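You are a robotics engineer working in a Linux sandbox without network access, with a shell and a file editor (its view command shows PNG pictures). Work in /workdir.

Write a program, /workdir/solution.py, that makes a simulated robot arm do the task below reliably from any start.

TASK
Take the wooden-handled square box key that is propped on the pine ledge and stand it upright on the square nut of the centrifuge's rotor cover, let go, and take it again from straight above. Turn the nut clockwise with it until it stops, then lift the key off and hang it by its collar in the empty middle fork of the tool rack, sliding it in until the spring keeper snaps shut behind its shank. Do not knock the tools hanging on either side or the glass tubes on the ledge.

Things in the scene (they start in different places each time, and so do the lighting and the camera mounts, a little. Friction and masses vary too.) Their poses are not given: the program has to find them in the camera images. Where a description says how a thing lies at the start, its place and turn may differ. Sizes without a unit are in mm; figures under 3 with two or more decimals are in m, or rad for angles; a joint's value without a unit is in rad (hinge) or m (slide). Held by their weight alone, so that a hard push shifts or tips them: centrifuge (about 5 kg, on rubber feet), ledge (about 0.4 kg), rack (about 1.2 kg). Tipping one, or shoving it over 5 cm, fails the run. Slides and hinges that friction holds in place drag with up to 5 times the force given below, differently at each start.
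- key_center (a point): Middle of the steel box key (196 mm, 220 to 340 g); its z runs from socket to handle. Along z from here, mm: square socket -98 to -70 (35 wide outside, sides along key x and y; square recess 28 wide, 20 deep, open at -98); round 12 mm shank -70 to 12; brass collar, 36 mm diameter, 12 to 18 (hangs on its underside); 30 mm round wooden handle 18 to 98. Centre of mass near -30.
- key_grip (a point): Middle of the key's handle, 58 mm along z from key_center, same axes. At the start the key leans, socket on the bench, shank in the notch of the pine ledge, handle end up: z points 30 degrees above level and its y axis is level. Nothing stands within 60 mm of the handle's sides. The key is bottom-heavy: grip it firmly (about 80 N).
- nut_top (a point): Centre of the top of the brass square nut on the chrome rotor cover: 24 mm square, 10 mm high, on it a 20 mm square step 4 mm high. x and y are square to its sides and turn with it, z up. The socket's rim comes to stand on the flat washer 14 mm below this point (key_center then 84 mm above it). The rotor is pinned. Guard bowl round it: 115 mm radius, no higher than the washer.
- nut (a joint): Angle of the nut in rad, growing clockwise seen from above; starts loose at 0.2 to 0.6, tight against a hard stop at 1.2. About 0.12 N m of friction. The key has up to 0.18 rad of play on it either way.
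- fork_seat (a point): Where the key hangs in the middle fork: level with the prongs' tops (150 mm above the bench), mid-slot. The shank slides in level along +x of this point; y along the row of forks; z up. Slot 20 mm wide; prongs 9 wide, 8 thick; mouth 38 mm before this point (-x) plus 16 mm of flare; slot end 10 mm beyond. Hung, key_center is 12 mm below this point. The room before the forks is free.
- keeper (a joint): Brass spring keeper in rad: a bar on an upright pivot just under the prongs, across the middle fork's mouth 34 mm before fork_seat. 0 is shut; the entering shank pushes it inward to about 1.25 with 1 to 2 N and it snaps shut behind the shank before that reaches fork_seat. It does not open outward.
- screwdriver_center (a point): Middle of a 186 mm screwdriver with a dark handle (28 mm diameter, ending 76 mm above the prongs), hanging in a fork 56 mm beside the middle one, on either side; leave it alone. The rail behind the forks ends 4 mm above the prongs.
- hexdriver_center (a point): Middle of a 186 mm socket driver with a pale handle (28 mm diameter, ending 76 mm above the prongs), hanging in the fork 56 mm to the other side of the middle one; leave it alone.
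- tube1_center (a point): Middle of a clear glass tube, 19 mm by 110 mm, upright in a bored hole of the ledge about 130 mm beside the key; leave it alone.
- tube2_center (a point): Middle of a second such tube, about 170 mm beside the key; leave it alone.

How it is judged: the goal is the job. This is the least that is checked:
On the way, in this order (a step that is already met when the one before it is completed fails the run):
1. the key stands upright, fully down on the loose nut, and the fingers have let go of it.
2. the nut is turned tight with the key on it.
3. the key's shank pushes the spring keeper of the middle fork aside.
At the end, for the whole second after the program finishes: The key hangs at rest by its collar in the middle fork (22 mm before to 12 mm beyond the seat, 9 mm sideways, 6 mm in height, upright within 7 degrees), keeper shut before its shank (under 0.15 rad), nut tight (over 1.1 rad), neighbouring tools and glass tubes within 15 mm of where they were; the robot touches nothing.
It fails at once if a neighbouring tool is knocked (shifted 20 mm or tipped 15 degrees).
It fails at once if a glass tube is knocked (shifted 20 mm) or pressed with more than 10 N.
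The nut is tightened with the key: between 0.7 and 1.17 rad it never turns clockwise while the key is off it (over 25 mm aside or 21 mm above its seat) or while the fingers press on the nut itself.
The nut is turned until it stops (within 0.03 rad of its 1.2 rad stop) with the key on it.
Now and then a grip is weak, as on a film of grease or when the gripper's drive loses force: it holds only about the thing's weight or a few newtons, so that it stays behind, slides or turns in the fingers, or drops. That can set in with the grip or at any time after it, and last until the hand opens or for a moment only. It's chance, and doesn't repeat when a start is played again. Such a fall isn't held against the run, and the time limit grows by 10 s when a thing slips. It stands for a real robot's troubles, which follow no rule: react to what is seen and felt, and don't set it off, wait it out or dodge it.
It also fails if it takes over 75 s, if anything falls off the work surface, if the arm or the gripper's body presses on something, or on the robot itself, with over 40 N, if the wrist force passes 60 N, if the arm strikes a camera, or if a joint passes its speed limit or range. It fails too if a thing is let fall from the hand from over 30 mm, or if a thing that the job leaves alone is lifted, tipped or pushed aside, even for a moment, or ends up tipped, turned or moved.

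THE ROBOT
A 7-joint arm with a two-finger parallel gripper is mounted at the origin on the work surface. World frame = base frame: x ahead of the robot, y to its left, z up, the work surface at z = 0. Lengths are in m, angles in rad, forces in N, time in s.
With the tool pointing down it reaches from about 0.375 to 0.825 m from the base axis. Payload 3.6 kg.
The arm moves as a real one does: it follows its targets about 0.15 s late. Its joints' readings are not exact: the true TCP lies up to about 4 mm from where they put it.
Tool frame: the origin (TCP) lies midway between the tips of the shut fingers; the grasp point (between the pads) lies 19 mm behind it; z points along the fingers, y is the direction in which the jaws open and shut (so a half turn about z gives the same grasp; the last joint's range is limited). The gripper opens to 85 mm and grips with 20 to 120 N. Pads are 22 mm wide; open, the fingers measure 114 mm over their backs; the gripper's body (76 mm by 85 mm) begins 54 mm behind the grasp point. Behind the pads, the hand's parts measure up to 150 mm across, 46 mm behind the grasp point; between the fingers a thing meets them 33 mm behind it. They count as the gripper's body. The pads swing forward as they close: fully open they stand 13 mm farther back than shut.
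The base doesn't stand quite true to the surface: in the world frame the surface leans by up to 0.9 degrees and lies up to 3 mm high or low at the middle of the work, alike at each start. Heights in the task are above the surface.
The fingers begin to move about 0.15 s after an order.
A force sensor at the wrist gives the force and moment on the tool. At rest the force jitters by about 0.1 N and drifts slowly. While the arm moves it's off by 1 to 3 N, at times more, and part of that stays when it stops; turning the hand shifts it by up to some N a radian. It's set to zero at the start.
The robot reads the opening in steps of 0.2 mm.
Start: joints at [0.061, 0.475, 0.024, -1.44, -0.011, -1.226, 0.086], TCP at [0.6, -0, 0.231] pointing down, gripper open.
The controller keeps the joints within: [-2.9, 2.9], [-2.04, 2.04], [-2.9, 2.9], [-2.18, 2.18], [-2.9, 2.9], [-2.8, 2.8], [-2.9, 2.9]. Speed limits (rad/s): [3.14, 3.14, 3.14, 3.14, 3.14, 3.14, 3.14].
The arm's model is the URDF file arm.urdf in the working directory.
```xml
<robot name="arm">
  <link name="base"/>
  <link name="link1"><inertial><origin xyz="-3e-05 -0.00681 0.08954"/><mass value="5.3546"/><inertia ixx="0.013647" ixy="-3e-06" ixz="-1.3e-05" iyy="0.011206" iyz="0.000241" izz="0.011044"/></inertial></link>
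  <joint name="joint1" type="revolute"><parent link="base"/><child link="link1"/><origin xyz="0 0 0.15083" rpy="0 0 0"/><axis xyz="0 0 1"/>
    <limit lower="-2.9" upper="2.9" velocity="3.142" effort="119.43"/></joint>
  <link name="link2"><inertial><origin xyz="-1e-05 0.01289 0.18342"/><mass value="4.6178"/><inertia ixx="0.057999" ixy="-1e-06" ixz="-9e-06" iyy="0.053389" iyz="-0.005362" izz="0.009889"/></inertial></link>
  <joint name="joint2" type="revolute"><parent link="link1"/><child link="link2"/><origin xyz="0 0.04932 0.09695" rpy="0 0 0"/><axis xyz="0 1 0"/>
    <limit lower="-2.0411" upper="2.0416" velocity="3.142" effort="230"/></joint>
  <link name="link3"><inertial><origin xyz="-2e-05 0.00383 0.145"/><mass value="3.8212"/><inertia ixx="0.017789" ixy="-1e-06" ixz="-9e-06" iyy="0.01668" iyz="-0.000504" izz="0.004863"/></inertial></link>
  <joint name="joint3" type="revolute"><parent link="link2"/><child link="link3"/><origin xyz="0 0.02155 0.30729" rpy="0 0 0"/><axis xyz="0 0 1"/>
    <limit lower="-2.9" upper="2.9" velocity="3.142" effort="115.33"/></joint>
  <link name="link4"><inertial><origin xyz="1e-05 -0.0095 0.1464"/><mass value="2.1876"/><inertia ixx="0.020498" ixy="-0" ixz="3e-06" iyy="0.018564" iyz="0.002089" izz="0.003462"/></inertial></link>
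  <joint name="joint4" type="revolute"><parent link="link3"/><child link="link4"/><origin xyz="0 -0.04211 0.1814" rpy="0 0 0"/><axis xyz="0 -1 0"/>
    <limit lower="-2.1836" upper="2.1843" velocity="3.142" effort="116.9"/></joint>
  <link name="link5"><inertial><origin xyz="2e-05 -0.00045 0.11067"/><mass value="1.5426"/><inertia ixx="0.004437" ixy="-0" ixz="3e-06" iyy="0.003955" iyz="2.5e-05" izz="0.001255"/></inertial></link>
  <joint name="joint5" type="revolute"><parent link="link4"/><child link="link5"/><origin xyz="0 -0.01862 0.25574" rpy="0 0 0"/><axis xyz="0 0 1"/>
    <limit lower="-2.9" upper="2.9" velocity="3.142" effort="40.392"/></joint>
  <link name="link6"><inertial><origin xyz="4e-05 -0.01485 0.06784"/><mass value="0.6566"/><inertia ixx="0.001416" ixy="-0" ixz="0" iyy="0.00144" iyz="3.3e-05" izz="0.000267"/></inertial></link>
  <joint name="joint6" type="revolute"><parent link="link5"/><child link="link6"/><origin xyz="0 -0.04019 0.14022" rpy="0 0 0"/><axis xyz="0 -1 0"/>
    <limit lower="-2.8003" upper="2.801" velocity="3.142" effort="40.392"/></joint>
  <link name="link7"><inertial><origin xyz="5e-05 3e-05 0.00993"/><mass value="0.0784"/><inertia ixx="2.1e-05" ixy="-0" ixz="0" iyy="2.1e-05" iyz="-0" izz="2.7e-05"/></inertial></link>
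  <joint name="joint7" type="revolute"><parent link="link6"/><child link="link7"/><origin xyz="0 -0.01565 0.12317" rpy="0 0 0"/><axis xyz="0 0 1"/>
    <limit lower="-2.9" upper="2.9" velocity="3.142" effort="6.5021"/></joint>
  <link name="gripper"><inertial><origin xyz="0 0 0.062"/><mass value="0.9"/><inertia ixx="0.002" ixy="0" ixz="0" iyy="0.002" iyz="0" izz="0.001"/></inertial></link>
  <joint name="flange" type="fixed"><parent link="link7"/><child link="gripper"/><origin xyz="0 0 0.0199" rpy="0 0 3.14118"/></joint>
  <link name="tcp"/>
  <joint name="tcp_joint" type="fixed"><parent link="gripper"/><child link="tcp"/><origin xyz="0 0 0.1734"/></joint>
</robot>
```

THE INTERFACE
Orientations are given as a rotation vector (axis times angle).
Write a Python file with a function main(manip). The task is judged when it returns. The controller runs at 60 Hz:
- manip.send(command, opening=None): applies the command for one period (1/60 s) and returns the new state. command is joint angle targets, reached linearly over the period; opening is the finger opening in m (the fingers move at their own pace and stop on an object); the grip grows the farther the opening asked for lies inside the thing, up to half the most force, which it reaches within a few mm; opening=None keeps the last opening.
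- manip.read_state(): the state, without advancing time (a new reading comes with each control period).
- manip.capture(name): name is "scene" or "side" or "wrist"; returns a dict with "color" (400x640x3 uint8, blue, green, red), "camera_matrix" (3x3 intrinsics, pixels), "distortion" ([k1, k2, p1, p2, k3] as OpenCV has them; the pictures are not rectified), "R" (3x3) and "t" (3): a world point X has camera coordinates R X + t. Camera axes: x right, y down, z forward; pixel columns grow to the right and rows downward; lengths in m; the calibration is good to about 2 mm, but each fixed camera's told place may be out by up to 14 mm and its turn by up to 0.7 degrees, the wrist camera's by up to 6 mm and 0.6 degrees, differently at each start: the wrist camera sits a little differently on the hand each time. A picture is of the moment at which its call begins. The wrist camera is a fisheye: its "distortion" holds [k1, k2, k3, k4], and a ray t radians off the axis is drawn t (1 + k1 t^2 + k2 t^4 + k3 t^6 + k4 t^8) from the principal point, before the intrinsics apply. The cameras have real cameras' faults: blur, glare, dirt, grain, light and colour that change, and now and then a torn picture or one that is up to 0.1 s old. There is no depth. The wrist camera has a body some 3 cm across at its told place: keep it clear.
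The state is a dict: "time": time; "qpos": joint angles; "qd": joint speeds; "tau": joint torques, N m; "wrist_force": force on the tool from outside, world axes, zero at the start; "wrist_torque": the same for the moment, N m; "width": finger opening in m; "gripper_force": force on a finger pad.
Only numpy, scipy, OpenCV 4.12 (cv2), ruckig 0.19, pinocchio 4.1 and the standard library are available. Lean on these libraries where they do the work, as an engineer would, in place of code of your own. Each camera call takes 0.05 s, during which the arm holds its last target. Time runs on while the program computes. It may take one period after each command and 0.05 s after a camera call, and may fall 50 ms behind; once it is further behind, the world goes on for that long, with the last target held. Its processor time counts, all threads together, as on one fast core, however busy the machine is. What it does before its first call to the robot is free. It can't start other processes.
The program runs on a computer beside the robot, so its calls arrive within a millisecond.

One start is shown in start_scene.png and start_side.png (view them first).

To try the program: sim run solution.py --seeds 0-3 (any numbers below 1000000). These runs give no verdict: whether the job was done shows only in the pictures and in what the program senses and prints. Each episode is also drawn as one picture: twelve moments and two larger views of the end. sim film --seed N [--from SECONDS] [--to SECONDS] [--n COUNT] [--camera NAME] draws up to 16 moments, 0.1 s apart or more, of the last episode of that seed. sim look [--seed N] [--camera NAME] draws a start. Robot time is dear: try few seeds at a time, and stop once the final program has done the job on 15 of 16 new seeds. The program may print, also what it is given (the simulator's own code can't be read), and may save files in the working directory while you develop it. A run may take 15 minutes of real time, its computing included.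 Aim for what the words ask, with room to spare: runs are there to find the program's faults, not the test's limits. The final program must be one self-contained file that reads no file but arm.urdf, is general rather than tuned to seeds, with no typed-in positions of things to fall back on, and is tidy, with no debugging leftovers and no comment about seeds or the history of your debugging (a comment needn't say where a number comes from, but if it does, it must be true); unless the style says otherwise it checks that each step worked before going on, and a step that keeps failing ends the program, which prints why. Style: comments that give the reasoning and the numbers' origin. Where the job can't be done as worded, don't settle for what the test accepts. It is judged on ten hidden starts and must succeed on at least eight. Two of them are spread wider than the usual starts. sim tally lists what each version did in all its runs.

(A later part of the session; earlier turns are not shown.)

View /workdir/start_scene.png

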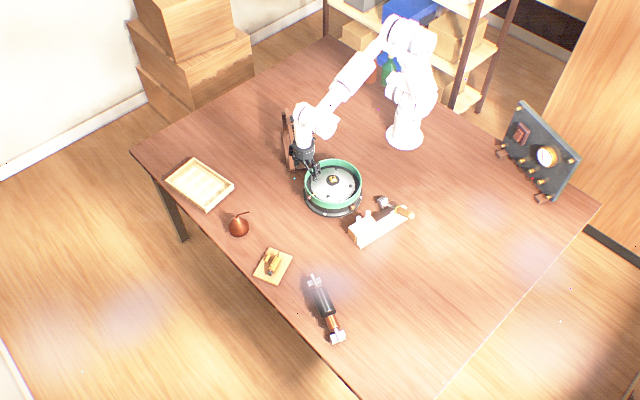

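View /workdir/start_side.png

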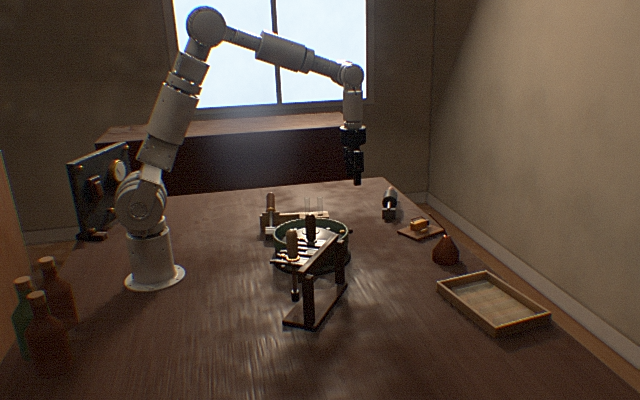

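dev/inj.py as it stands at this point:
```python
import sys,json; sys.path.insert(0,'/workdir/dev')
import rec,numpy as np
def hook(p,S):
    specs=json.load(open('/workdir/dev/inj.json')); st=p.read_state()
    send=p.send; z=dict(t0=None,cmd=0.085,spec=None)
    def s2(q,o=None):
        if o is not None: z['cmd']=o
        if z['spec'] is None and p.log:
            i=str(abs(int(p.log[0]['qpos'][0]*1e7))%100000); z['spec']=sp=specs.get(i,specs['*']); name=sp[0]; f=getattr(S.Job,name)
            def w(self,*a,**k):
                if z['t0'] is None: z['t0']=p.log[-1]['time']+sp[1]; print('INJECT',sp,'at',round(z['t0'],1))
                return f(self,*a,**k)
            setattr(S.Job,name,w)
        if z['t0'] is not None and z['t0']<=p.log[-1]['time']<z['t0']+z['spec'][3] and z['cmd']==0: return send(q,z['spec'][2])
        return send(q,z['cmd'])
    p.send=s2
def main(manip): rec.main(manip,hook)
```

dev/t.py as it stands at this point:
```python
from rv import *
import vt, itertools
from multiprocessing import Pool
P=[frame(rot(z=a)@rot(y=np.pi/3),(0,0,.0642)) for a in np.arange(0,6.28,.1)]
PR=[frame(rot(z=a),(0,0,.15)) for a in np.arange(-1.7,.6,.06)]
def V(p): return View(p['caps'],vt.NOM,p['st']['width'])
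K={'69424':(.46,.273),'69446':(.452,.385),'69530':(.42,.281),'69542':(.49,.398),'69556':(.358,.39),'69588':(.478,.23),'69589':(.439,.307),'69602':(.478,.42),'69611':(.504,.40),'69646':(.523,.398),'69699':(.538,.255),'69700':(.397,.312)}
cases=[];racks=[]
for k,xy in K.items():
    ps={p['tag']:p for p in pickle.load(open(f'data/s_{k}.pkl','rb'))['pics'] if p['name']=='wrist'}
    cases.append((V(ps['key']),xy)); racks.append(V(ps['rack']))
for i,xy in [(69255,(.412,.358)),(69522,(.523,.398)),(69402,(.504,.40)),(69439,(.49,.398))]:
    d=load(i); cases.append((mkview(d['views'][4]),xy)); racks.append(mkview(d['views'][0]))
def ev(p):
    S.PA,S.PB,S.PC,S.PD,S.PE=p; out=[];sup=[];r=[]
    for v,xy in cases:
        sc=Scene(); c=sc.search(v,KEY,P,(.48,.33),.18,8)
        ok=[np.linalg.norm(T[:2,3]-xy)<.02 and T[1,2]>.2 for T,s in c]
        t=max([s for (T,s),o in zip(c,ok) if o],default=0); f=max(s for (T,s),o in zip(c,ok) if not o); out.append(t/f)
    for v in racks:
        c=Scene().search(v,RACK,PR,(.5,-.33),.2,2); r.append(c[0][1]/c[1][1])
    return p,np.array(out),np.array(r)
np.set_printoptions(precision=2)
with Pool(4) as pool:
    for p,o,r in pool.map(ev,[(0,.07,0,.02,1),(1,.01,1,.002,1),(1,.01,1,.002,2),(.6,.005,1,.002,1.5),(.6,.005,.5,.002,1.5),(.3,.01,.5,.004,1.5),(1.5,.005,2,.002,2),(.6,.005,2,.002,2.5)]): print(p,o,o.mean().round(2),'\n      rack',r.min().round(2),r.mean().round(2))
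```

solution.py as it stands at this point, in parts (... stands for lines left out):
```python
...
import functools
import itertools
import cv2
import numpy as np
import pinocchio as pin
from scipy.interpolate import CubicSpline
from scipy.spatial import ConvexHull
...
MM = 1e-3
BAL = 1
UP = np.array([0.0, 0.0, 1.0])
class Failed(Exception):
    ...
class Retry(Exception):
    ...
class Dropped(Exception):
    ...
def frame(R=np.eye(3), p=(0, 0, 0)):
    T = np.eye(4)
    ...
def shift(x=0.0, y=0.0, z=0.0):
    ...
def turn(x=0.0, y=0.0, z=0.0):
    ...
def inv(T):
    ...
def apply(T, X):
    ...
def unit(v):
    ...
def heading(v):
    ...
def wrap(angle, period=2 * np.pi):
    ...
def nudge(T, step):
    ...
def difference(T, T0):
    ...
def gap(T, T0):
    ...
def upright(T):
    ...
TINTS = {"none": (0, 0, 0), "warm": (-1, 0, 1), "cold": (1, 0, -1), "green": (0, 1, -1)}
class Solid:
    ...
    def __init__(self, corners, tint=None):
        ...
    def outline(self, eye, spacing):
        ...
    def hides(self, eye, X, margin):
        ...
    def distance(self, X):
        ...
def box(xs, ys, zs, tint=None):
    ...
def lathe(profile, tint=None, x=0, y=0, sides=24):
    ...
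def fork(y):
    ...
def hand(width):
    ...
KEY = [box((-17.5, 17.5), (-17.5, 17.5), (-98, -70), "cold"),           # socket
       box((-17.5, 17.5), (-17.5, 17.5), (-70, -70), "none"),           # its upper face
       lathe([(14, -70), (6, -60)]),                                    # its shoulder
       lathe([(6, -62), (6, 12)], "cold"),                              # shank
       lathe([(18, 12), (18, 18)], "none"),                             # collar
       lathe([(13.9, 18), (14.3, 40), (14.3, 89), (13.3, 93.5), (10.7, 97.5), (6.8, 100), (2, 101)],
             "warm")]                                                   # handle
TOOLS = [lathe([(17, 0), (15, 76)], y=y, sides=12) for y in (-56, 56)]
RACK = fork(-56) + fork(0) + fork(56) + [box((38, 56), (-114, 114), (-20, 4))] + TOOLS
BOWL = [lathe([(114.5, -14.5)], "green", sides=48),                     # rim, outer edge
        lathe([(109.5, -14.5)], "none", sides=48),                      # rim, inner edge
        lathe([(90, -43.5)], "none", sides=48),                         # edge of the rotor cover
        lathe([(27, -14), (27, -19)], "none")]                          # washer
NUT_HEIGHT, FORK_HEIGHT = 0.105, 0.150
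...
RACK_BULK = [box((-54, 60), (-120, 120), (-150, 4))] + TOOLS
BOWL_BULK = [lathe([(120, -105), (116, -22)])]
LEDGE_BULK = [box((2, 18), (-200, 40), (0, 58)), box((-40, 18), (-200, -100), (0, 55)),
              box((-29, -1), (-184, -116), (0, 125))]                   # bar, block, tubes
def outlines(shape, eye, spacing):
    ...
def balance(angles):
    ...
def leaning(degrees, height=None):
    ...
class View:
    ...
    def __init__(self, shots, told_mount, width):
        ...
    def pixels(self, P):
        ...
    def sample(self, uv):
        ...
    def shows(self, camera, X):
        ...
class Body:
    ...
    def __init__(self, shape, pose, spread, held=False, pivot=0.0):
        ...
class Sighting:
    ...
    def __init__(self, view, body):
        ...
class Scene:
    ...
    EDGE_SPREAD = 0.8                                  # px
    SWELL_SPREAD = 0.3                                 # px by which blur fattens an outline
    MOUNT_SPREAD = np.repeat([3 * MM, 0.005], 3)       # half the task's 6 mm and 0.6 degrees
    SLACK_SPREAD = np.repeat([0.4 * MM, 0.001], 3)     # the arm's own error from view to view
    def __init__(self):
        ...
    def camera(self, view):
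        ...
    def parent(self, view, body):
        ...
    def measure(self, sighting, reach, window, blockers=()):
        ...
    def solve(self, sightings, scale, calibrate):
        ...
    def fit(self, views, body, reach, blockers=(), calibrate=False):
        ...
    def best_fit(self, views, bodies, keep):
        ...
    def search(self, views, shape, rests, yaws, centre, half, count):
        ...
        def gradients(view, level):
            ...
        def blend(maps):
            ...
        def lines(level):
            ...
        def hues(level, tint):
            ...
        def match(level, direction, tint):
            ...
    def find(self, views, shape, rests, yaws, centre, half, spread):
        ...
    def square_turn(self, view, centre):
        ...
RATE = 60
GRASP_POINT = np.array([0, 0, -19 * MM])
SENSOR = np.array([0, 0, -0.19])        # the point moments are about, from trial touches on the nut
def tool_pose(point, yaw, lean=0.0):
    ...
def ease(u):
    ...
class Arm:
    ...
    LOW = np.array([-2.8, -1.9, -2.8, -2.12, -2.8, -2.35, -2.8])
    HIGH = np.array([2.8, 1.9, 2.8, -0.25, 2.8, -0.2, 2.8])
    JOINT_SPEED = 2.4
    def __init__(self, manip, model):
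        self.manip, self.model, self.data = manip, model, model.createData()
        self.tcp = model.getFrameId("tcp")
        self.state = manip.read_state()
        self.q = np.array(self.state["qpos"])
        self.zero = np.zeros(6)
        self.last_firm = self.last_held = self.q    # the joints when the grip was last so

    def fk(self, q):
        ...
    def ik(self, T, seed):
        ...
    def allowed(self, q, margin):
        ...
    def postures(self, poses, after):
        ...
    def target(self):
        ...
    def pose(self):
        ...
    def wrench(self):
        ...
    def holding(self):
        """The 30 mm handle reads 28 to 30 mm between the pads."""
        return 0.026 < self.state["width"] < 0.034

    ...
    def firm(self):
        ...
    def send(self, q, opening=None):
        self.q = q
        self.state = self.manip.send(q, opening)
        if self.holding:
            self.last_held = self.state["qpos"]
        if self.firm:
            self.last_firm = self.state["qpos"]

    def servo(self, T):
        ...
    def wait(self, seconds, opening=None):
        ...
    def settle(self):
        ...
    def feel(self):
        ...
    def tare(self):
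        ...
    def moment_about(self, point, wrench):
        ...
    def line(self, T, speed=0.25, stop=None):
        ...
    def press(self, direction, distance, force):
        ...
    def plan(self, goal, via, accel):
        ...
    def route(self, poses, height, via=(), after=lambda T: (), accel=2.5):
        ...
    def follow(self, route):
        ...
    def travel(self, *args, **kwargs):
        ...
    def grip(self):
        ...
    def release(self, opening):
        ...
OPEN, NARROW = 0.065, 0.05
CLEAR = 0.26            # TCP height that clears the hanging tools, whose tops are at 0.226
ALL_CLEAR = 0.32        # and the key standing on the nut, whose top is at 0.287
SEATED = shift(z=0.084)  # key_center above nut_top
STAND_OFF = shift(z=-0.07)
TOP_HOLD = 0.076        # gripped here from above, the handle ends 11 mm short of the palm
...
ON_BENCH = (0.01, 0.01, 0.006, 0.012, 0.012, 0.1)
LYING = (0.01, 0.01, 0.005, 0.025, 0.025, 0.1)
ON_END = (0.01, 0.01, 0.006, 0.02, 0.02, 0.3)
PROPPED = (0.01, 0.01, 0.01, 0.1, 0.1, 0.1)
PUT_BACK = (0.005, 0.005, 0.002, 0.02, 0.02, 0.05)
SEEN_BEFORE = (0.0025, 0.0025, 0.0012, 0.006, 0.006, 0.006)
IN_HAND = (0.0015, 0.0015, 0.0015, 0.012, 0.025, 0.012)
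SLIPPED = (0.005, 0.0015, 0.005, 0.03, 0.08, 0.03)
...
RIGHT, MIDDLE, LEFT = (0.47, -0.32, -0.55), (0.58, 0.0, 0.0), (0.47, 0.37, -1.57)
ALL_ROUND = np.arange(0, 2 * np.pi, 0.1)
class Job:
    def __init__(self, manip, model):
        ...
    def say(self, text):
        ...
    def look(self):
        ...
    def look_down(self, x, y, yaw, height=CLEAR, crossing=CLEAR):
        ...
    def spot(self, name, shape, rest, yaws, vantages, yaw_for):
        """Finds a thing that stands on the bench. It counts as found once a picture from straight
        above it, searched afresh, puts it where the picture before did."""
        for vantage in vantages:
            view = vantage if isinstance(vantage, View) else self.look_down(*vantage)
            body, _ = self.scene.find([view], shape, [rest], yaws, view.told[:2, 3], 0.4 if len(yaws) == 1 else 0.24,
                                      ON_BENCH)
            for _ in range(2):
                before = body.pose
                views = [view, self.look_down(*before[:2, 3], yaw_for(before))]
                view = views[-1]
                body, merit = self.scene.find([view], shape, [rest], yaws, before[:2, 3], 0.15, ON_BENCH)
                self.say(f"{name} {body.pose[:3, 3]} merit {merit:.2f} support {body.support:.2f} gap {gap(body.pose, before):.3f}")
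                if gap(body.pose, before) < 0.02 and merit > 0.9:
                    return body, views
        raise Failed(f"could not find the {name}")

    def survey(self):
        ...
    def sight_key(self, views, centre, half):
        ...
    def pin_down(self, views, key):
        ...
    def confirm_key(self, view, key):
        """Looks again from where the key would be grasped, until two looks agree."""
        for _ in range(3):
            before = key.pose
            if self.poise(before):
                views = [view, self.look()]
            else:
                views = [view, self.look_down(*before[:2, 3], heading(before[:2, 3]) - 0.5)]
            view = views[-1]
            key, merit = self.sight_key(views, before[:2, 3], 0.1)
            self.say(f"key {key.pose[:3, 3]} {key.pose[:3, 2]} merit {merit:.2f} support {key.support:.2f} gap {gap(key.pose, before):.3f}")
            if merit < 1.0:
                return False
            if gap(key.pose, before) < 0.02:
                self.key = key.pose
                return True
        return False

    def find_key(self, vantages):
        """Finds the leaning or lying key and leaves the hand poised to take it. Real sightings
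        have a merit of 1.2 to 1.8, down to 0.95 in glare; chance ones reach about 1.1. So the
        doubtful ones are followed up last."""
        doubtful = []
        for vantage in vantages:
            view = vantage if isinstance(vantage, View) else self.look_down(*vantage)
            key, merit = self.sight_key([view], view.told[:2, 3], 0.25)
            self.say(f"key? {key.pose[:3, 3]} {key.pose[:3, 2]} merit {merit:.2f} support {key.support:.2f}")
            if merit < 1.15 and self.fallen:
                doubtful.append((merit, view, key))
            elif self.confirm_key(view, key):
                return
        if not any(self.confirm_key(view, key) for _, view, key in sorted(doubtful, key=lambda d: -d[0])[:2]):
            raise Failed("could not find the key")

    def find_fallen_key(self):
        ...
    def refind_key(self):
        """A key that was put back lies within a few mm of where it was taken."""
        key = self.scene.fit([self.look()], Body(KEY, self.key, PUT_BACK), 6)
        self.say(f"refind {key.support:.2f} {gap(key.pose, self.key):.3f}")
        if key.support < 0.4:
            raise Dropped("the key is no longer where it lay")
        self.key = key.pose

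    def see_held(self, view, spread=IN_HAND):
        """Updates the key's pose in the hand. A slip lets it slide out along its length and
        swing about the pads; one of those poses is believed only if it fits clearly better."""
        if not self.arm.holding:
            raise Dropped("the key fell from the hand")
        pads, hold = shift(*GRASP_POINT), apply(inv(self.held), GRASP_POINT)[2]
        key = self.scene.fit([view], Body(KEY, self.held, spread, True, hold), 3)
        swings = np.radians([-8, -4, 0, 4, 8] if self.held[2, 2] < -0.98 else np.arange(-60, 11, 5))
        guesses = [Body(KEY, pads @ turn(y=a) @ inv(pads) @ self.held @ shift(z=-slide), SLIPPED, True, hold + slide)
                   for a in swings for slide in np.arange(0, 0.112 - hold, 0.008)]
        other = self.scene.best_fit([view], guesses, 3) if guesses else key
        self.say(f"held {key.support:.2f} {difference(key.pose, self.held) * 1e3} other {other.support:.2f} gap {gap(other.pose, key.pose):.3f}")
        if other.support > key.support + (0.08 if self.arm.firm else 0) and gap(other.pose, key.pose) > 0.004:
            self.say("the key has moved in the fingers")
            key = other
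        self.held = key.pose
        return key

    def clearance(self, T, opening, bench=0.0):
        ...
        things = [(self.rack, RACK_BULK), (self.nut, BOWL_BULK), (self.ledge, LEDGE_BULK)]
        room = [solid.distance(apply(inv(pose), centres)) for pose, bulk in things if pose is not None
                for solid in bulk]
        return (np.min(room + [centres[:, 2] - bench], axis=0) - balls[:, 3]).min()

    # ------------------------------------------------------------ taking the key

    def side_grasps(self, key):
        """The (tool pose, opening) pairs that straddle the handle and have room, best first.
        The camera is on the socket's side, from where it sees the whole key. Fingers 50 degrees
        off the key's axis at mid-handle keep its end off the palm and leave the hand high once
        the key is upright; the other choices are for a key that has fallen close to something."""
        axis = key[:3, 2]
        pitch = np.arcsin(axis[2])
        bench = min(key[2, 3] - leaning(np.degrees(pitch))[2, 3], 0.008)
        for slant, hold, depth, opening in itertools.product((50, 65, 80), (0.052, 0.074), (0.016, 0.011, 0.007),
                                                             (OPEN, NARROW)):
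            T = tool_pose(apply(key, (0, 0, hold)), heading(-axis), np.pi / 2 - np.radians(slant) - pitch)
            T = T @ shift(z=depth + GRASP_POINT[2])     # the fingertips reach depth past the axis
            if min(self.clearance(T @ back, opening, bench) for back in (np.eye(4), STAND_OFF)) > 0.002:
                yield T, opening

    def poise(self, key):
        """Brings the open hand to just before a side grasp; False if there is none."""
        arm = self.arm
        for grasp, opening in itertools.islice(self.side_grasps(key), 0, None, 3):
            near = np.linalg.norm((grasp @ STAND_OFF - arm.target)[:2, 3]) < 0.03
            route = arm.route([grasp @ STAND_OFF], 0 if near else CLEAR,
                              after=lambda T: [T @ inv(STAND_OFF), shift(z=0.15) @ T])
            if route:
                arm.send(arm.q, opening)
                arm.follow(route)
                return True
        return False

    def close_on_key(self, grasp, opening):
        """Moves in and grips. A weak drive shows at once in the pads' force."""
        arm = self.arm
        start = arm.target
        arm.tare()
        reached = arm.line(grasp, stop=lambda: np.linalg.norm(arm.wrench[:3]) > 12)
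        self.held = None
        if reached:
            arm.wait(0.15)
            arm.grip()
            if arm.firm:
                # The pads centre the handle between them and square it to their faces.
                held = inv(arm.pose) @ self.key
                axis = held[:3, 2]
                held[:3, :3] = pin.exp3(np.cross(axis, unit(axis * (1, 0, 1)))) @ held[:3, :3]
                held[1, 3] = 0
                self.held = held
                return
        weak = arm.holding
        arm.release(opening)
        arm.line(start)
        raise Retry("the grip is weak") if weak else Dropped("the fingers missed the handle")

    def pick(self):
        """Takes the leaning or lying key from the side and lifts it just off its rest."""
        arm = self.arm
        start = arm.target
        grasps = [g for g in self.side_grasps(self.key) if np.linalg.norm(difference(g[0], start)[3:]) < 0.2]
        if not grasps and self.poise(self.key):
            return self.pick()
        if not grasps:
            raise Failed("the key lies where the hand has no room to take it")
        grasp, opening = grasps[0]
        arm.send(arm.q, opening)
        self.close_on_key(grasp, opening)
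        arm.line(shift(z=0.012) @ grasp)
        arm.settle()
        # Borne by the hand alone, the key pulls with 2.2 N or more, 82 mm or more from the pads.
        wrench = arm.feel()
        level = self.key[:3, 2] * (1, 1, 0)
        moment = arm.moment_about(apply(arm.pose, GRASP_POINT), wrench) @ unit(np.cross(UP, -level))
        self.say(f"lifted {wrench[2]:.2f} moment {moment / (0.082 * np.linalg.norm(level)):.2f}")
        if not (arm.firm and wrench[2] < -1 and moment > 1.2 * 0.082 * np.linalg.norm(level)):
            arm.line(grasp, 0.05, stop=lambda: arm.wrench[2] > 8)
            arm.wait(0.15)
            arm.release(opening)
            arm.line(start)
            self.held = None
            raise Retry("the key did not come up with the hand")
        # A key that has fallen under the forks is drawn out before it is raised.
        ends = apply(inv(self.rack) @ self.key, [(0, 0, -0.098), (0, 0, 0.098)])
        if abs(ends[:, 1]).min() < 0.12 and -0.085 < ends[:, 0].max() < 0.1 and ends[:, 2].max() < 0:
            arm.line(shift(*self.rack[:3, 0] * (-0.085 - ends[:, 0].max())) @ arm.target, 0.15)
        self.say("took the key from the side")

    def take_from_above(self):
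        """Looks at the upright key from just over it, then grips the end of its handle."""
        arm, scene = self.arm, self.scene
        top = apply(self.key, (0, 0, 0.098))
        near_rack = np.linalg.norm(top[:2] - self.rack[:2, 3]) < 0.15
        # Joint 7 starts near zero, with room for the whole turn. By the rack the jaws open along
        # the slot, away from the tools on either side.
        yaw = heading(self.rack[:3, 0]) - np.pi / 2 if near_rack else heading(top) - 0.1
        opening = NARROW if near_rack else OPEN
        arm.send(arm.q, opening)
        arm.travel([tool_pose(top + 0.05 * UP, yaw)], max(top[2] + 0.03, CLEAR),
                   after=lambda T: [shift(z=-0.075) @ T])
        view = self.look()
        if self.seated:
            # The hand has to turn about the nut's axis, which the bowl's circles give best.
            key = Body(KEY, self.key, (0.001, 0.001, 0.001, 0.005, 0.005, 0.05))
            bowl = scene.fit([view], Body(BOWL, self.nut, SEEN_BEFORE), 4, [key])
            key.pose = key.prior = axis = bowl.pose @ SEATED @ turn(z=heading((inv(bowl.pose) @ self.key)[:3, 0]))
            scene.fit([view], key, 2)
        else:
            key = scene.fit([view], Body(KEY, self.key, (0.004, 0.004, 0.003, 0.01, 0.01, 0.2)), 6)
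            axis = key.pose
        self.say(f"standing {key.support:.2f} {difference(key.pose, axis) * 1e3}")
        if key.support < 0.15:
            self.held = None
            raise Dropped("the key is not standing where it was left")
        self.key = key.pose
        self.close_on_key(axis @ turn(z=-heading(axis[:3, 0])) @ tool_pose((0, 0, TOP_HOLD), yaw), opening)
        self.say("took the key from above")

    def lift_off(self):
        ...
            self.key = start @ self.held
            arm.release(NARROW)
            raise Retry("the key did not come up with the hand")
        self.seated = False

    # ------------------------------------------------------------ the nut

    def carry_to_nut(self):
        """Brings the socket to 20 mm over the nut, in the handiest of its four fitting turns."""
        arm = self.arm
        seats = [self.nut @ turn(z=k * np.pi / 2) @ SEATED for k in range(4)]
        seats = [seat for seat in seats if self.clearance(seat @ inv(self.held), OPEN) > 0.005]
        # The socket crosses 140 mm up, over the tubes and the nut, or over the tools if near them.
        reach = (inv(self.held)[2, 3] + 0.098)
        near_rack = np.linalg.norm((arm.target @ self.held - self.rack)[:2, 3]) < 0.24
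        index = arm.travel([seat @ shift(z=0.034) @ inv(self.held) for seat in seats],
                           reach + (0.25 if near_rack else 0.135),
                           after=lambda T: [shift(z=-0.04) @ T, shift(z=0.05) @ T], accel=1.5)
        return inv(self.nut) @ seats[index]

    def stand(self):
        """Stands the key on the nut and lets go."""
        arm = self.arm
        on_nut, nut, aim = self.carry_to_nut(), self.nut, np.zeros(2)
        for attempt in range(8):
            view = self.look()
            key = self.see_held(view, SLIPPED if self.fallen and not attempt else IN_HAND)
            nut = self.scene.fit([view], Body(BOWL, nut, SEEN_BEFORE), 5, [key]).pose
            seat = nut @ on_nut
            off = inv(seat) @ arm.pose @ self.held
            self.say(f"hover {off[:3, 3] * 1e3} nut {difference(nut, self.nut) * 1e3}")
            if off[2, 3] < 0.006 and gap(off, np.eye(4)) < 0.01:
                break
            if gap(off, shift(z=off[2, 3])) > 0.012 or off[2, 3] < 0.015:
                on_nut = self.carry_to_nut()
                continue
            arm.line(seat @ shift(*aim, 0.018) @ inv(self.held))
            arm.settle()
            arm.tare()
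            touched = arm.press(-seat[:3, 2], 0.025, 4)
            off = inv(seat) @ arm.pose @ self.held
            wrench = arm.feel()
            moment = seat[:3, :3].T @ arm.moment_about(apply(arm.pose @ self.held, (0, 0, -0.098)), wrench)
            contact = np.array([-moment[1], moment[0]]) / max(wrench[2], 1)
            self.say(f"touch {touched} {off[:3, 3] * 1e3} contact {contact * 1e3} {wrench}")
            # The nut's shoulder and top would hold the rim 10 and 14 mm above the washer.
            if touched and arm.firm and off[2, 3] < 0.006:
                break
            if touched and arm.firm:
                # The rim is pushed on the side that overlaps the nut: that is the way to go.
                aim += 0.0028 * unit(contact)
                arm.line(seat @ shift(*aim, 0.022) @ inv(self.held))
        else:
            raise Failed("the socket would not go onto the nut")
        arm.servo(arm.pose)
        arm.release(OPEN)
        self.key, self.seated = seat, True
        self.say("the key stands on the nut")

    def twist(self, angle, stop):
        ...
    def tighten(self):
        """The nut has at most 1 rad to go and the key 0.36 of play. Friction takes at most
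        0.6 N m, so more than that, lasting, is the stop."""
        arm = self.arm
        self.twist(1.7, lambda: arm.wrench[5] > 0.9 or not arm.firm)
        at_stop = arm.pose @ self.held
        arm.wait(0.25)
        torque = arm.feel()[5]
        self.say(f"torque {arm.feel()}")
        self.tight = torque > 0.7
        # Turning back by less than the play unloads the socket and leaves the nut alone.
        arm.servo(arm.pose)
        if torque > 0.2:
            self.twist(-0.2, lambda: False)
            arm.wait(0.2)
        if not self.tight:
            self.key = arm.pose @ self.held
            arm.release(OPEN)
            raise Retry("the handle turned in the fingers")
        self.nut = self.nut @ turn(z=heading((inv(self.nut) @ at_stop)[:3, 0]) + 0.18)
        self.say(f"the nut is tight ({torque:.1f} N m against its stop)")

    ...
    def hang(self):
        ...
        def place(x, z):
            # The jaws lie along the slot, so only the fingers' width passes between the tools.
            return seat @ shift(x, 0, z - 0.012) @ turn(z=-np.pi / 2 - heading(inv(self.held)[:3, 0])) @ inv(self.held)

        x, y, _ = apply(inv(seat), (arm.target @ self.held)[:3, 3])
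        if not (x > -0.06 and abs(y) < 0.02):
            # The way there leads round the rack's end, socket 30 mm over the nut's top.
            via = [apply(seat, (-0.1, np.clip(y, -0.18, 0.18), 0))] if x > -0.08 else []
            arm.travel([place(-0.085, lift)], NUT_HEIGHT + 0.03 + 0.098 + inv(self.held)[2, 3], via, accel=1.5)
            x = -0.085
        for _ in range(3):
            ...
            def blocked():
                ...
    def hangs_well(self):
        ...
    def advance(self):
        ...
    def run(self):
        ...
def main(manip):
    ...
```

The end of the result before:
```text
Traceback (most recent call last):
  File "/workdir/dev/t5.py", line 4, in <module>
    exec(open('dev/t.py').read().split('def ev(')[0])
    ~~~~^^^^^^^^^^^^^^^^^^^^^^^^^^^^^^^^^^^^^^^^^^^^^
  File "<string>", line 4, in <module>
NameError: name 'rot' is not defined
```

```bash
cd /workdir; sed -i '/^P=\[frame/d; /^PR=\[frame/d' dev/t.py; OMP_NUM_THREADS=1 python3 dev/t5.py
```

```text
Traceback (most recent call last):
  File "/workdir/dev/t5.py", line 4, in <module>
    exec(open('dev/t.py').read().split('def ev(')[0])
    ~~~~^^^^^^^^^^^^^^^^^^^^^^^^^^^^^^^^^^^^^^^^^^^^^
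  File "<string>", line 9, in <module>
  File "<string>", line 4, in V
  File "/workdir/solution.py", line 227, in __init__
    a, b, c = (shot["color"] for shot in shots)
    ^^^^^^^
ValueError: too many values to unpack (expected 3)
```

```bash
cd /workdir; sed -i "s/View(p\['caps'\],/View(p['caps'][-3:],/" dev/t.py; sed -i "s/cases.append((mkview(d\['views'\]\[4\]),xy))/cases.append((mkview(d['views'][5 if len(d['fits'])>0 and 'nv' in d['fits'][0] else 4]),xy))/" dev/t.py; OMP_NUM_THREADS=1 python3 dev/t5.py
```

```text
BAL 0
 true [1.45 1.73 1.59 1.35 1.49 1.36 1.45 1.79 0.89 1.52 1.5  1.44 1.08 1.56 0.92 1.43]
 false [0.96 1.03 0.94 1.07 0.98 0.89 1.03 1.26 0.95 1.16 0.92 0.86 0.9  1.2  0.95 0.98]
 rack [[1.48 1.51 1.46 1.36 1.07 1.   1.09 1.29 1.42 1.28 1.3  1.55 1.39 1.38 1.56 1.37]
 [0.92 1.   0.98 0.96 0.84 0.65 0.86 0.99 0.96 0.83 1.   1.02 0.93 0.93 1.07 0.97]]
69491 8 [ 0.42 -0.19  0.06] [-0.34 -0.8  -0.5 ] 1.44 0.8s
69491 9 [ 0.42 -0.2   0.06] [-0.31 -0.82 -0.48] 1.21 0.7s
69491 10 [ 0.47 -0.18  0.01] [-0.83 -0.55 -0.02] 0.90 0.8s
69491 11 [ 0.41 -0.19  0.01] [-0.23 -0.97  0.02] 1.30 0.6s
69491 14 [0.45 0.56 0.03] [-0.02 -1.   -0.02] 0.94 1.1s
69684 10 [0.41 0.26 0.02] [-0.11  0.99 -0.  ] 1.12 0.5s
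69684 11 [ 0.75 -0.12  0.06] [ 0.53 -0.7  -0.47] 1.26 0.5s
69684 12 [0.41 0.25 0.02] [-0.04  1.   -0.  ] 1.03 0.5s
69684 13 [0.79 0.03 0.1 ] [-0.64 -0.67  0.38] 1.06 0.5s
69473 10 [ 0.6  -0.02  0.08] [-0.64 -0.25  0.73] 1.09 0.6s
69473 11 [ 0.4  -0.07  0.02] [ 0.2  -0.98 -0.  ] 1.07 0.7s
69473 12 [0.48 0.2  0.02] [-0.86  0.51  0.03] 1.17 0.7s
69473 14 [ 0.44 -0.42  0.02] [ 0.45  0.89 -0.02] 1.05 0.5s
69283 8 [0.54 0.11 0.02] [0.74 0.67 0.02] 1.50 0.7s
69547 11 [ 0.27 -0.5   0.02] [-0.64 -0.76 -0.01] 1.54 0.5s
BAL 1
 true [1.37 1.63 1.47 1.26 1.43 1.23 1.39 1.69 0.93 1.44 1.43 1.36 1.14 1.48 0.94 1.32]
 false [0.79 0.93 0.83 0.93 0.86 0.93 0.9  1.04 0.83 1.01 0.82 0.92 0.89 1.09 0.88 0.99]
 rack [[1.48 1.54 1.51 1.34 1.15 1.03 1.13 1.24 1.52 1.34 1.25 1.59 1.33 1.4  1.63 1.31]
 [0.96 1.07 1.1  0.98 0.97 0.69 0.88 0.85 1.11 0.88 0.91 1.14 0.94 0.92 1.16 0.99]]
69491 8 [ 0.42 -0.19  0.06] [-0.34 -0.8  -0.5 ] 1.41 0.8s
69491 9 [ 0.42 -0.2   0.06] [-0.31 -0.82 -0.48] 1.16 0.7s
69491 10 [ 0.51 -0.03  0.1 ] [-0.02  0.94 -0.33] 0.87 0.8s
69491 11 [ 0.42 -0.19  0.06] [-0.31 -0.85 -0.43] 1.26 0.6s
69491 14 [0.45 0.42 0.01] [ 0.09  1.   -0.03] 0.67 1.2s
69684 10 [0.68 0.03 0.02] [-0.75 -0.66  0.01] 0.91 0.5s
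69684 11 [ 0.75 -0.12  0.06] [ 0.53 -0.7  -0.47] 1.21 0.5s
69684 12 [ 0.72 -0.09  0.07] [ 0.39 -0.59 -0.71] 0.91 0.6s
69684 13 [ 0.74 -0.13  0.06] [ 0.42 -0.77 -0.48] 1.09 0.6s
69473 10 [ 0.6  -0.02  0.08] [-0.64 -0.25  0.73] 1.01 0.7s
69473 11 [0.57 0.1  0.02] [-0.49  0.87  0.  ] 0.99 0.7s
69473 12 [0.48 0.2  0.02] [-0.86  0.51  0.03] 1.05 0.7s
69473 14 [0.47 0.12 0.05] [-0.89  0.12  0.45] 0.91 0.6s
69283 8 [0.54 0.11 0.05] [0.7  0.62 0.34] 1.36 0.7s
69547 11 [ 0.27 -0.5   0.02] [-0.64 -0.76 -0.01] 1.41 0.5s
BAL 1.5
 true [1.33 1.58 1.42 1.21 1.42 1.15 1.36 1.64 0.92 1.4  1.39 1.31 1.13 1.44 0.78 1.28]
 false [0.9  0.93 0.85 0.96 0.89 0.95 0.92 0.93 0.87 0.96 0.8  0.96 0.92 0.9  0.87 1.04]
 rack [[1.49 1.56 1.55 1.36 1.22 1.04 1.15 1.21 1.59 1.38 1.23 1.62 1.3  1.42 1.68 1.28]
 [0.99 1.11 1.18 0.98 1.05 0.69 0.88 0.7  1.2  0.95 0.88 1.2  0.96 0.97 1.21 1.  ]]
69491 8 [ 0.42 -0.2   0.05] [-0.35 -0.8  -0.48] 1.40 0.8s
69491 9 [ 0.42 -0.2   0.06] [-0.31 -0.82 -0.48] 1.13 0.7s
69491 10 [ 0.48 -0.01  0.02] [-0.57 -0.82 -0.03] 1.00 0.8s
69491 11 [ 0.42 -0.19  0.06] [-0.31 -0.85 -0.43] 1.26 0.6s
69491 14 [0.02 0.34 0.02] [-1.   -0.06  0.  ] 0.79 1.1s
69684 10 [0.69 0.04 0.01] [-0.75 -0.66  0.05] 1.02 0.5s
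69684 11 [ 0.75 -0.12  0.06] [ 0.53 -0.7  -0.47] 1.19 0.5s
69684 12 [0.68 0.04 0.02] [-0.73 -0.69 -0.01] 1.04 0.5s
69684 13 [ 0.74 -0.13  0.06] [ 0.42 -0.77 -0.48] 1.12 0.5s
69473 10 [ 0.68 -0.11  0.1 ] [ 0.73 -0.37  0.58] 0.98 0.6s
69473 11 [0.57 0.1  0.02] [-0.5   0.87  0.01] 1.02 0.7s
69473 12 [0.48 0.2  0.02] [-0.85  0.52  0.02] 1.05 0.7s
69473 14 [ 0.44 -0.3   0.01] [-0.84  0.54  0.  ] 0.91 0.5s
69283 8 [0.54 0.11 0.05] [0.7  0.62 0.34] 1.30 0.7s
69547 11 [ 0.27 -0.5   0.02] [-0.64 -0.76 -0.01] 1.34 0.5s
```

```bash
cd /workdir; python3 - <<'E'
s=open('solution.py').read()
def rep(a,b):
    global s
    assert a in s,a
    s=s.replace(a,b)
def between(a,b,new):
    global s
    i=s.index(a); j=s.index(b,i); s=s[:i]+new+s[j:]
rep("BAL = 1\n",""); rep(" ** BAL","")
rep("merit > 0.9:","merit > 1.05:"); rep("if merit < 1.0:","if merit < 0.95:"); rep("if merit < 1.15 and self.fallen","if merit < 1.1 and self.fallen")
rep("have a merit of 1.2 to 1.8, down to 0.95 in glare; chance ones reach about 1.1. So the\n        doubtful ones are followed up last.","have a merit of 1.1 to 1.7, down to 0.9 in glare, and chance ones up to 1.1. So when the\n        key could be anywhere, the doubtful ones are followed up last.")
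between("        for _ in range(3):\n            before = key.pose","            view = views[-1]\n            key, merit = self.sight_key",'''        for attempt in range(4):
            before = key.pose
            # A fallen key's height is unknown until it has been seen from a second place.
            overhead = (self.fallen and attempt == 0) or not self.poise(before)
            if overhead:
                aside = before[:2, 3] + 0.07 * unit(before[:2, 3] - view.told[:2, 3])
                views = [view, self.look_down(*aside, heading(aside) - 0.5)]
            else:
                views = [view, self.look()]
''')
rep("            if gap(key.pose, before) < 0.02:\n                self.key","            if gap(key.pose, before) < 0.02 and (attempt or not overhead):\n                self.key")
rep('''        """The 30 mm handle reads 28 to 30 mm between the pads."""
        return 0.026 < self.state["width"] < 0.034''','''        """The pads sink up to 2 mm into what they hold."""
        return abs(self.state["width"] - self.thickness) < 0.004''')
rep("        self.last_firm = self","        self.thickness = 0.03                       # of the part being gripped\n        self.last_firm = self")
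between("    def side_grasps(self","    def poise(",'''    def side_grasps(self, key):
        """The (tool pose, opening) pairs that straddle the key and have room, best first, one for
        each way of holding it. The camera is on the socket's side, from where it sees the whole
        key. Fingers 50 degrees off the key's axis at mid-handle keep its end off the palm and
        leave the hand high once the key is upright. The other ways, the shank near the centre of
        mass among them, are for a key that has fallen close to something."""
        axis = key[:3, 2]
        pitch = np.arcsin(axis[2])
        bench = min(key[2, 3] - leaning(np.degrees(pitch))[2, 3], 0.008)
        for slant, hold in [(50, 0.052), (50, 0.074), (65, 0.052), (65, 0.074), (70, -0.022), (80, 0.052), (85, -0.022)]:
            centred = tool_pose(apply(key, (0, 0, hold)), heading(-axis), np.pi / 2 - np.radians(slant) - pitch)
            for depth, opening in itertools.product((0.016, 0.011, 0.007), (OPEN, NARROW)):
                T = centred @ shift(z=depth + GRASP_POINT[2])     # the fingertips reach depth past the axis
                if min(self.clearance(pose, opening, bench) for pose in (T, T @ STAND_OFF)) > 0.002:
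                    yield T, opening
                    break

''')
rep("in itertools.islice(self.side_grasps(key), 0, None, 3):","in self.side_grasps(key):")
rep('''        arm.tare()
        reached = arm.line(grasp''','''        arm.thickness = 0.03 if self.hold(inv(grasp) @ self.key) > 0 else 0.012
        arm.tare()
        reached = arm.line(grasp''')
rep('''    def see_held(self''','''    @staticmethod
    def hold(held):
        """Where along the key the pads are."""
        return apply(inv(held), GRASP_POINT)[2]

    def see_held(self''')
rep("shift(*GRASP_POINT), apply(inv(self.held), GRASP_POINT)[2]","shift(*GRASP_POINT), self.hold(self.held)")
rep("np.arange(0, 0.112 - hold, 0.008)]\n        other = self.scene.best_fit([view], guesses, 3) if guesses else key","np.arange(0, np.clip(0.112 - hold, 0.001, 0.06), 0.008)]\n        other = self.scene.best_fit([view], guesses, 3)")
between("        grasps = [g for g in self.side_grasps","        if not grasps and self.poise",'''        grasps = [(T, opening) for T, opening in self.side_grasps(self.key)
                  if gap(T @ STAND_OFF, start) < 0.025]
''')
between("        # Borne by the hand alone","            arm.line(grasp, 0.05",'''        # Borne by the hand alone, the key pulls with 2.2 N or more at its centre of mass. The
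        # moment of that shows it more surely than the force, which the move leaves 1 N out.
        wrench, pads = arm.feel(), apply(arm.pose, GRASP_POINT)
        per_newton = np.cross(apply(arm.pose @ self.held, (0, 0, -0.03)) - pads, -UP)
        moment = arm.moment_about(pads, wrench) @ unit(per_newton)
        self.say(f"lifted {wrench[2]:.2f} moment {moment / np.linalg.norm(per_newton):.2f}")
        if not (arm.firm and wrench[2] < -1 and moment > 1.8 * np.linalg.norm(per_newton) - 0.05 - 0.1 * (self.hold(self.held) < 0)):
''')
rep("if key.support < 0.15:","if key.support < 0.28:")
rep("            if off[2, 3] < 0.006 and gap(off, np.eye(4)) < 0.01:\n                break","            if not arm.firm and gap(off, np.eye(4)) < 0.006:\n                break   # it has slid through a weak grip onto the nut")
rep("reach + (0.25 if near_rack else 0.135),","max(CLEAR + 0.02, reach + (0.25 if near_rack else 0.135)),")
rep('''        self.twist(1.7, lambda: arm.wrench[5] > 0.9 or not arm.firm)
        at_stop = arm.pose @ self.held
''','''        self.twist(1.7, lambda: arm.wrench[5] > 0.9 or not arm.firm)
        at_stop, sound = arm.pose @ self.held, arm.firm
''')
rep("self.tight = torque > 0.7","self.tight = sound and torque > 0.75")
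rep("        arm.release(OPEN)\n        self.key, self.seated = seat, True","        arm.release(OPEN)\n        self.key, self.seated, self.held = seat, True, None")
open('solution.py','w').write(s)
E
cat > dev/inj.json <<'E'
{"*":["carry_to_nut",1.2,0.032,0.3],
"69491":["carry_to_nut",1.35,0.032,0.3],
"69684":["stand",2.5,0.032,0.3],
"69473":["hang",0.45,0.032,0.3],
"69355":["carry_to_nut",0.9,0.0302,0.8],
"69618":["hang",0.45,0.032,0.3],
"69283":["carry_to_nut",0.75,0.032,0.3]}
E
sim run dev/inj.py --seeds 20,23,11,28,29 > out2.txt 2>&1; grep -vE "rack \[.*merit|centrifuge \[|found the|took the|drawn|printed| rack \[|torque|^ +(9|10|11|12)\.. s" out2.txt | cut -c1-140
```

```text
seed 20: ran (55.58 s, 3.8 s of it while the program computed)
  peaks (forces smoothed over 0.04 s; joint_speed as a share of its limit): {'wrist_N': 11.93, 'joint_speed': 0.76}
     13.4 s  lifted -2.55 moment 1.73
    INJECT ['carry_to_nut', 1.35, 0.032, 0.3] at 14.8
     15.5 s  the key fell from the hand; looking for it
     17.9 s  standing? [ 0.489 -0.043  0.195] 0.22
     17.9 s  key? [ 0.409 -0.188  0.06 ] [-0.406 -0.768 -0.496] merit 1.55 support 0.75
     20.1 s  key [ 0.405 -0.19   0.066] [-0.387 -0.82  -0.422] merit 1.18 support 0.52 gap 0.015
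     24.1 s  key [ 0.405 -0.187  0.063] [-0.405 -0.769 -0.494] merit 1.17 support 0.60 gap 0.013
     26.9 s  lifted -2.65 moment 2.42
     29.7 s  held 0.65 [ 0.802  0.009 -4.165 12.658 -5.419 -1.966] other 0.65 gap 0.000
     29.7 s  hover [-2.295  2.324 37.093] nut [-2.027  1.871 -1.757 -4.133  7.5   -0.075]
     32.9 s  touch True [-0.778 -0.268 -0.092] contact [16.722 -9.849] [ 0.966 -0.377  9.816 -1.465  0.756  0.196]
     33.2 s  the key stands on the nut
     34.9 s  standing 0.60 [-1.2    0.828  0.155 -2.911  5.55  28.419]
     39.3 s  the handle turned in the fingers; taking it again
     40.8 s  standing 0.62 [-0.862  1.246 -0.011 -5.228  3.204 23.267]
     43.8 s  the nut is tight (1.4 N m against its stop)
     46.6 s  held 0.70 [ -1.112   1.374  -0.484  -6.198 -23.183  -1.615] other 0.75 gap 0.007
     49.6 s  entered True peak 1.57 end -0.12
     51.3 s  down [  0.407   0.128 -15.897]
     53.8 s  hung 0.62 [  0.868   0.134 -12.476] rack 0.62
     53.8 s  done: the key hangs in the middle fork
    /workdir/data/r_69491.pkl end 53.8
seed 23: ran (36.89 s, 1.62 s of it while the program computed)
  peaks (forces smoothed over 0.04 s; joint_speed as a share of its limit): {'wrist_N': 9.88, 'joint_speed': 0.76}
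     13.5 s  lifted -3.24 moment 2.91
    INJECT ['stand', 2.5, 0.032, 0.3] at 16.0
     15.8 s  held 0.67 [-0.18   0.288 -0.279 -1.095  7.401 -5.451] other 0.70 gap 0.001
     15.8 s  hover [ 4.008  1.779 36.542] nut [-1.143 -2.209 -0.731 -9.513 -5.516 -0.388]
     19.1 s  touch True [ 1.045  0.112 -1.3  ] contact [ -6.854 -12.472] [-0.961 -0.114  9.773  0.724 -0.76   0.052]
     19.4 s  the key stands on the nut
     21.2 s  standing 0.62 [-0.157  0.668 -0.145 -8.511  0.977  0.697]
     25.6 s  the nut is tight (1.3 N m against its stop)
     28.4 s  held 0.71 [-0.627  0.292  0.89  -0.59   7.089  3.849] other 0.74 gap 0.003
     31.3 s  entered True peak 1.88 end 0.01
     32.9 s  down [  0.245   0.293 -13.541]
     35.2 s  hung 0.50 [  1.153  -0.082 -14.274] rack 0.57
     35.2 s  done: the key hangs in the middle fork
    /workdir/data/r_69684.pkl end 35.2
seed 11: ran (51.53 s, 3.82 s of it while the program computed)
  peaks (forces smoothed over 0.04 s; joint_speed as a share of its limit): {'wrist_N': 8.86, 'joint_speed': 0.76}
     13.4 s  lifted -2.60 moment 2.38
    INJECT ['carry_to_nut', 0.9, 0.0302, 0.8] at 14.3
     16.0 s  the key fell from the hand; looking for it
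     18.0 s  standing? [0.451 0.016 0.098] 0.15
     18.0 s  key? [0.46  0.176 0.014] [ 0.8   -0.599  0.003] merit 1.35 support 0.55
     20.1 s  key [0.468 0.187 0.016] [ 0.86  -0.51  -0.024] merit 1.39 support 0.59 gap 0.024
     24.1 s  key [0.466 0.185 0.017] [ 0.846 -0.533  0.006] merit 1.42 support 0.53 gap 0.007
     26.8 s  lifted -2.35 moment 2.27
     29.8 s  held 0.66 [  1.804  -0.612  -0.556  -6.285 -16.025 -10.386] other 0.66 gap 0.003
     29.8 s  hover [-1.576  1.534 32.68 ] nut [-2.362  0.67   0.403 -4.261  9.792  0.134]
     32.9 s  touch True [-0.012 -0.32  -0.592] contact [17.333  6.208] [ 1.443  0.074 11.284 -0.895  1.024  0.097]
     33.2 s  the key stands on the nut
     34.9 s  standing 0.60 [ 0.292  1.422 -0.325 -3.603  0.223 -3.858]
     39.1 s  the nut is tight (1.3 N m against its stop)
     42.1 s  held 0.72 [-0.733  0.259  1.897  5.954 -6.013  1.117] other 0.76 gap 0.005
     45.0 s  entered True peak 1.93 end -0.04
     47.0 s  down [  0.054   0.296 -19.19 ]
     49.8 s  hung 0.57 [  0.209   1.266 -12.16 ] rack 0.62
     49.8 s  done: the key hangs in the middle fork
    /workdir/data/r_69355.pkl end 49.8
seed 28: ran (36.09 s, 3.04 s of it while the program computed)
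  peaks (forces smoothed over 0.04 s; joint_speed as a share of its limit): {'wrist_N': 9.63, 'joint_speed': 0.76}
     13.4 s  lifted -3.64 moment 3.20
     15.6 s  held 0.63 [-1.682  0.394 -1.12   0.071 10.415 -3.372] other 0.63 gap 0.000
     15.6 s  hover [ 1.105 -2.519 37.701] nut [-1.29   1.119 -0.648  3.143 -4.625 -0.146]
     18.5 s  touch True [ 0.541 -0.032  2.228] contact [-14.021  -1.59 ] [-0.43  -0.102 10.131  1.075  0.699  0.06 ]
     18.8 s  the key stands on the nut
     20.6 s  standing 0.62 [-1.411  1.827  0.254 -6.247  0.296 30.424]
     24.7 s  the nut is tight (1.4 N m against its stop)
    INJECT ['hang', 0.45, 0.032, 0.3] at 26.1
     27.6 s  the key fell from the hand; looking for it
     30.4 s  standing? [ 0.519 -0.223  0.098] 0.21
     30.4 s  key? [ 0.523 -0.259  0.019] [-0.255 -0.967 -0.006] merit 1.53 support 0.63
     32.3 s  key [ 0.522 -0.26   0.019] [-0.238 -0.971 -0.023] merit 1.27 support 0.48 gap 0.004
     33.9 s  key [ 0.521 -0.259  0.018] [-0.248 -0.968 -0.021] merit 1.32 support 0.49 gap 0.002
    Stopped: the key lies where the hand has no room to take it
    /workdir/data/r_69618.pkl end 33.9
seed 29: stopped at 85.00 s: out of time (85.0 s, 19.89 s of it while the program computed)
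  peaks (forces smoothed over 0.04 s; joint_speed as a share of its limit): {'wrist_N': 4.03, 'joint_speed': 0.78}
     13.4 s  lifted -2.69 moment 2.28
    INJECT ['carry_to_nut', 0.75, 0.032, 0.3] at 14.2
     15.5 s  the key fell from the hand; looking for it
     17.3 s  key? [0.54  0.127 0.026] [0.712 0.702 0.014] merit 1.10 support 0.46
     19.2 s  key? [0.53  0.136 0.016] [ 0.774  0.633 -0.009] merit 0.98 support 0.46
     21.6 s  key? [0.537 0.133 0.018] [0.81  0.586 0.01 ] merit 1.28 support 0.52
     23.7 s  key [0.545 0.124 0.052] [0.813 0.457 0.36 ] merit 1.25 support 0.53 gap 0.071
     27.2 s  key [0.543 0.124 0.052] [0.806 0.455 0.38 ] merit 1.18 support 0.56 gap 0.003
     30.8 s  the fingers missed the handle; looking for it
     33.1 s  key? [0.547 0.124 0.019] [0.881 0.473 0.018] merit 1.45 support 0.55
     35.2 s  key [0.545 0.124 0.05 ] [0.821 0.455 0.344] merit 1.33 support 0.62 gap 0.063
     38.1 s  key [0.544 0.124 0.052] [0.816 0.457 0.354] merit 1.22 support 0.60 gap 0.003
     41.7 s  the fingers missed the handle; looking for it
     44.0 s  key? [0.548 0.124 0.021] [0.875 0.483 0.024] merit 1.35 support 0.53
     46.1 s  key [0.546 0.124 0.05 ] [0.818 0.457 0.35 ] merit 1.27 support 0.60 gap 0.062
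     48.9 s  key [0.544 0.124 0.051] [0.816 0.455 0.357] merit 1.17 support 0.61 gap 0.002
     52.5 s  the fingers missed the handle; looking for it
     54.8 s  key? [0.547 0.124 0.021] [0.871 0.492 0.019] merit 1.41 support 0.53
     56.6 s  key [0.546 0.123 0.051] [0.813 0.466 0.35 ] merit 1.33 support 0.61 gap 0.063
     59.4 s  key [0.544 0.124 0.051] [0.814 0.456 0.36 ] merit 1.21 support 0.61 gap 0.003
     63.1 s  the fingers missed the handle; looking for it
     65.4 s  key? [0.547 0.123 0.017] [0.877 0.479 0.015] merit 1.40 support 0.55
     67.3 s  key [0.546 0.123 0.051] [0.819 0.462 0.341] merit 1.33 support 0.60 gap 0.066
     70.0 s  key [0.544 0.124 0.05 ] [0.814 0.466 0.346] merit 1.20 support 0.61 gap 0.002
     73.6 s  the fingers missed the handle; looking for it
     75.8 s  key? [0.547 0.124 0.019] [0.87  0.493 0.024] merit 1.37 support 0.54
     77.9 s  key [0.546 0.123 0.051] [0.811 0.466 0.353] merit 1.35 support 0.61 gap 0.064
     80.7 s  key [0.544 0.124 0.051] [0.814 0.459 0.357] merit 1.26 support 0.62 gap 0.002
     84.4 s  the fingers missed the handle; looking for it
    /workdir/data/r_69283.pkl end 85.0
5 run
```

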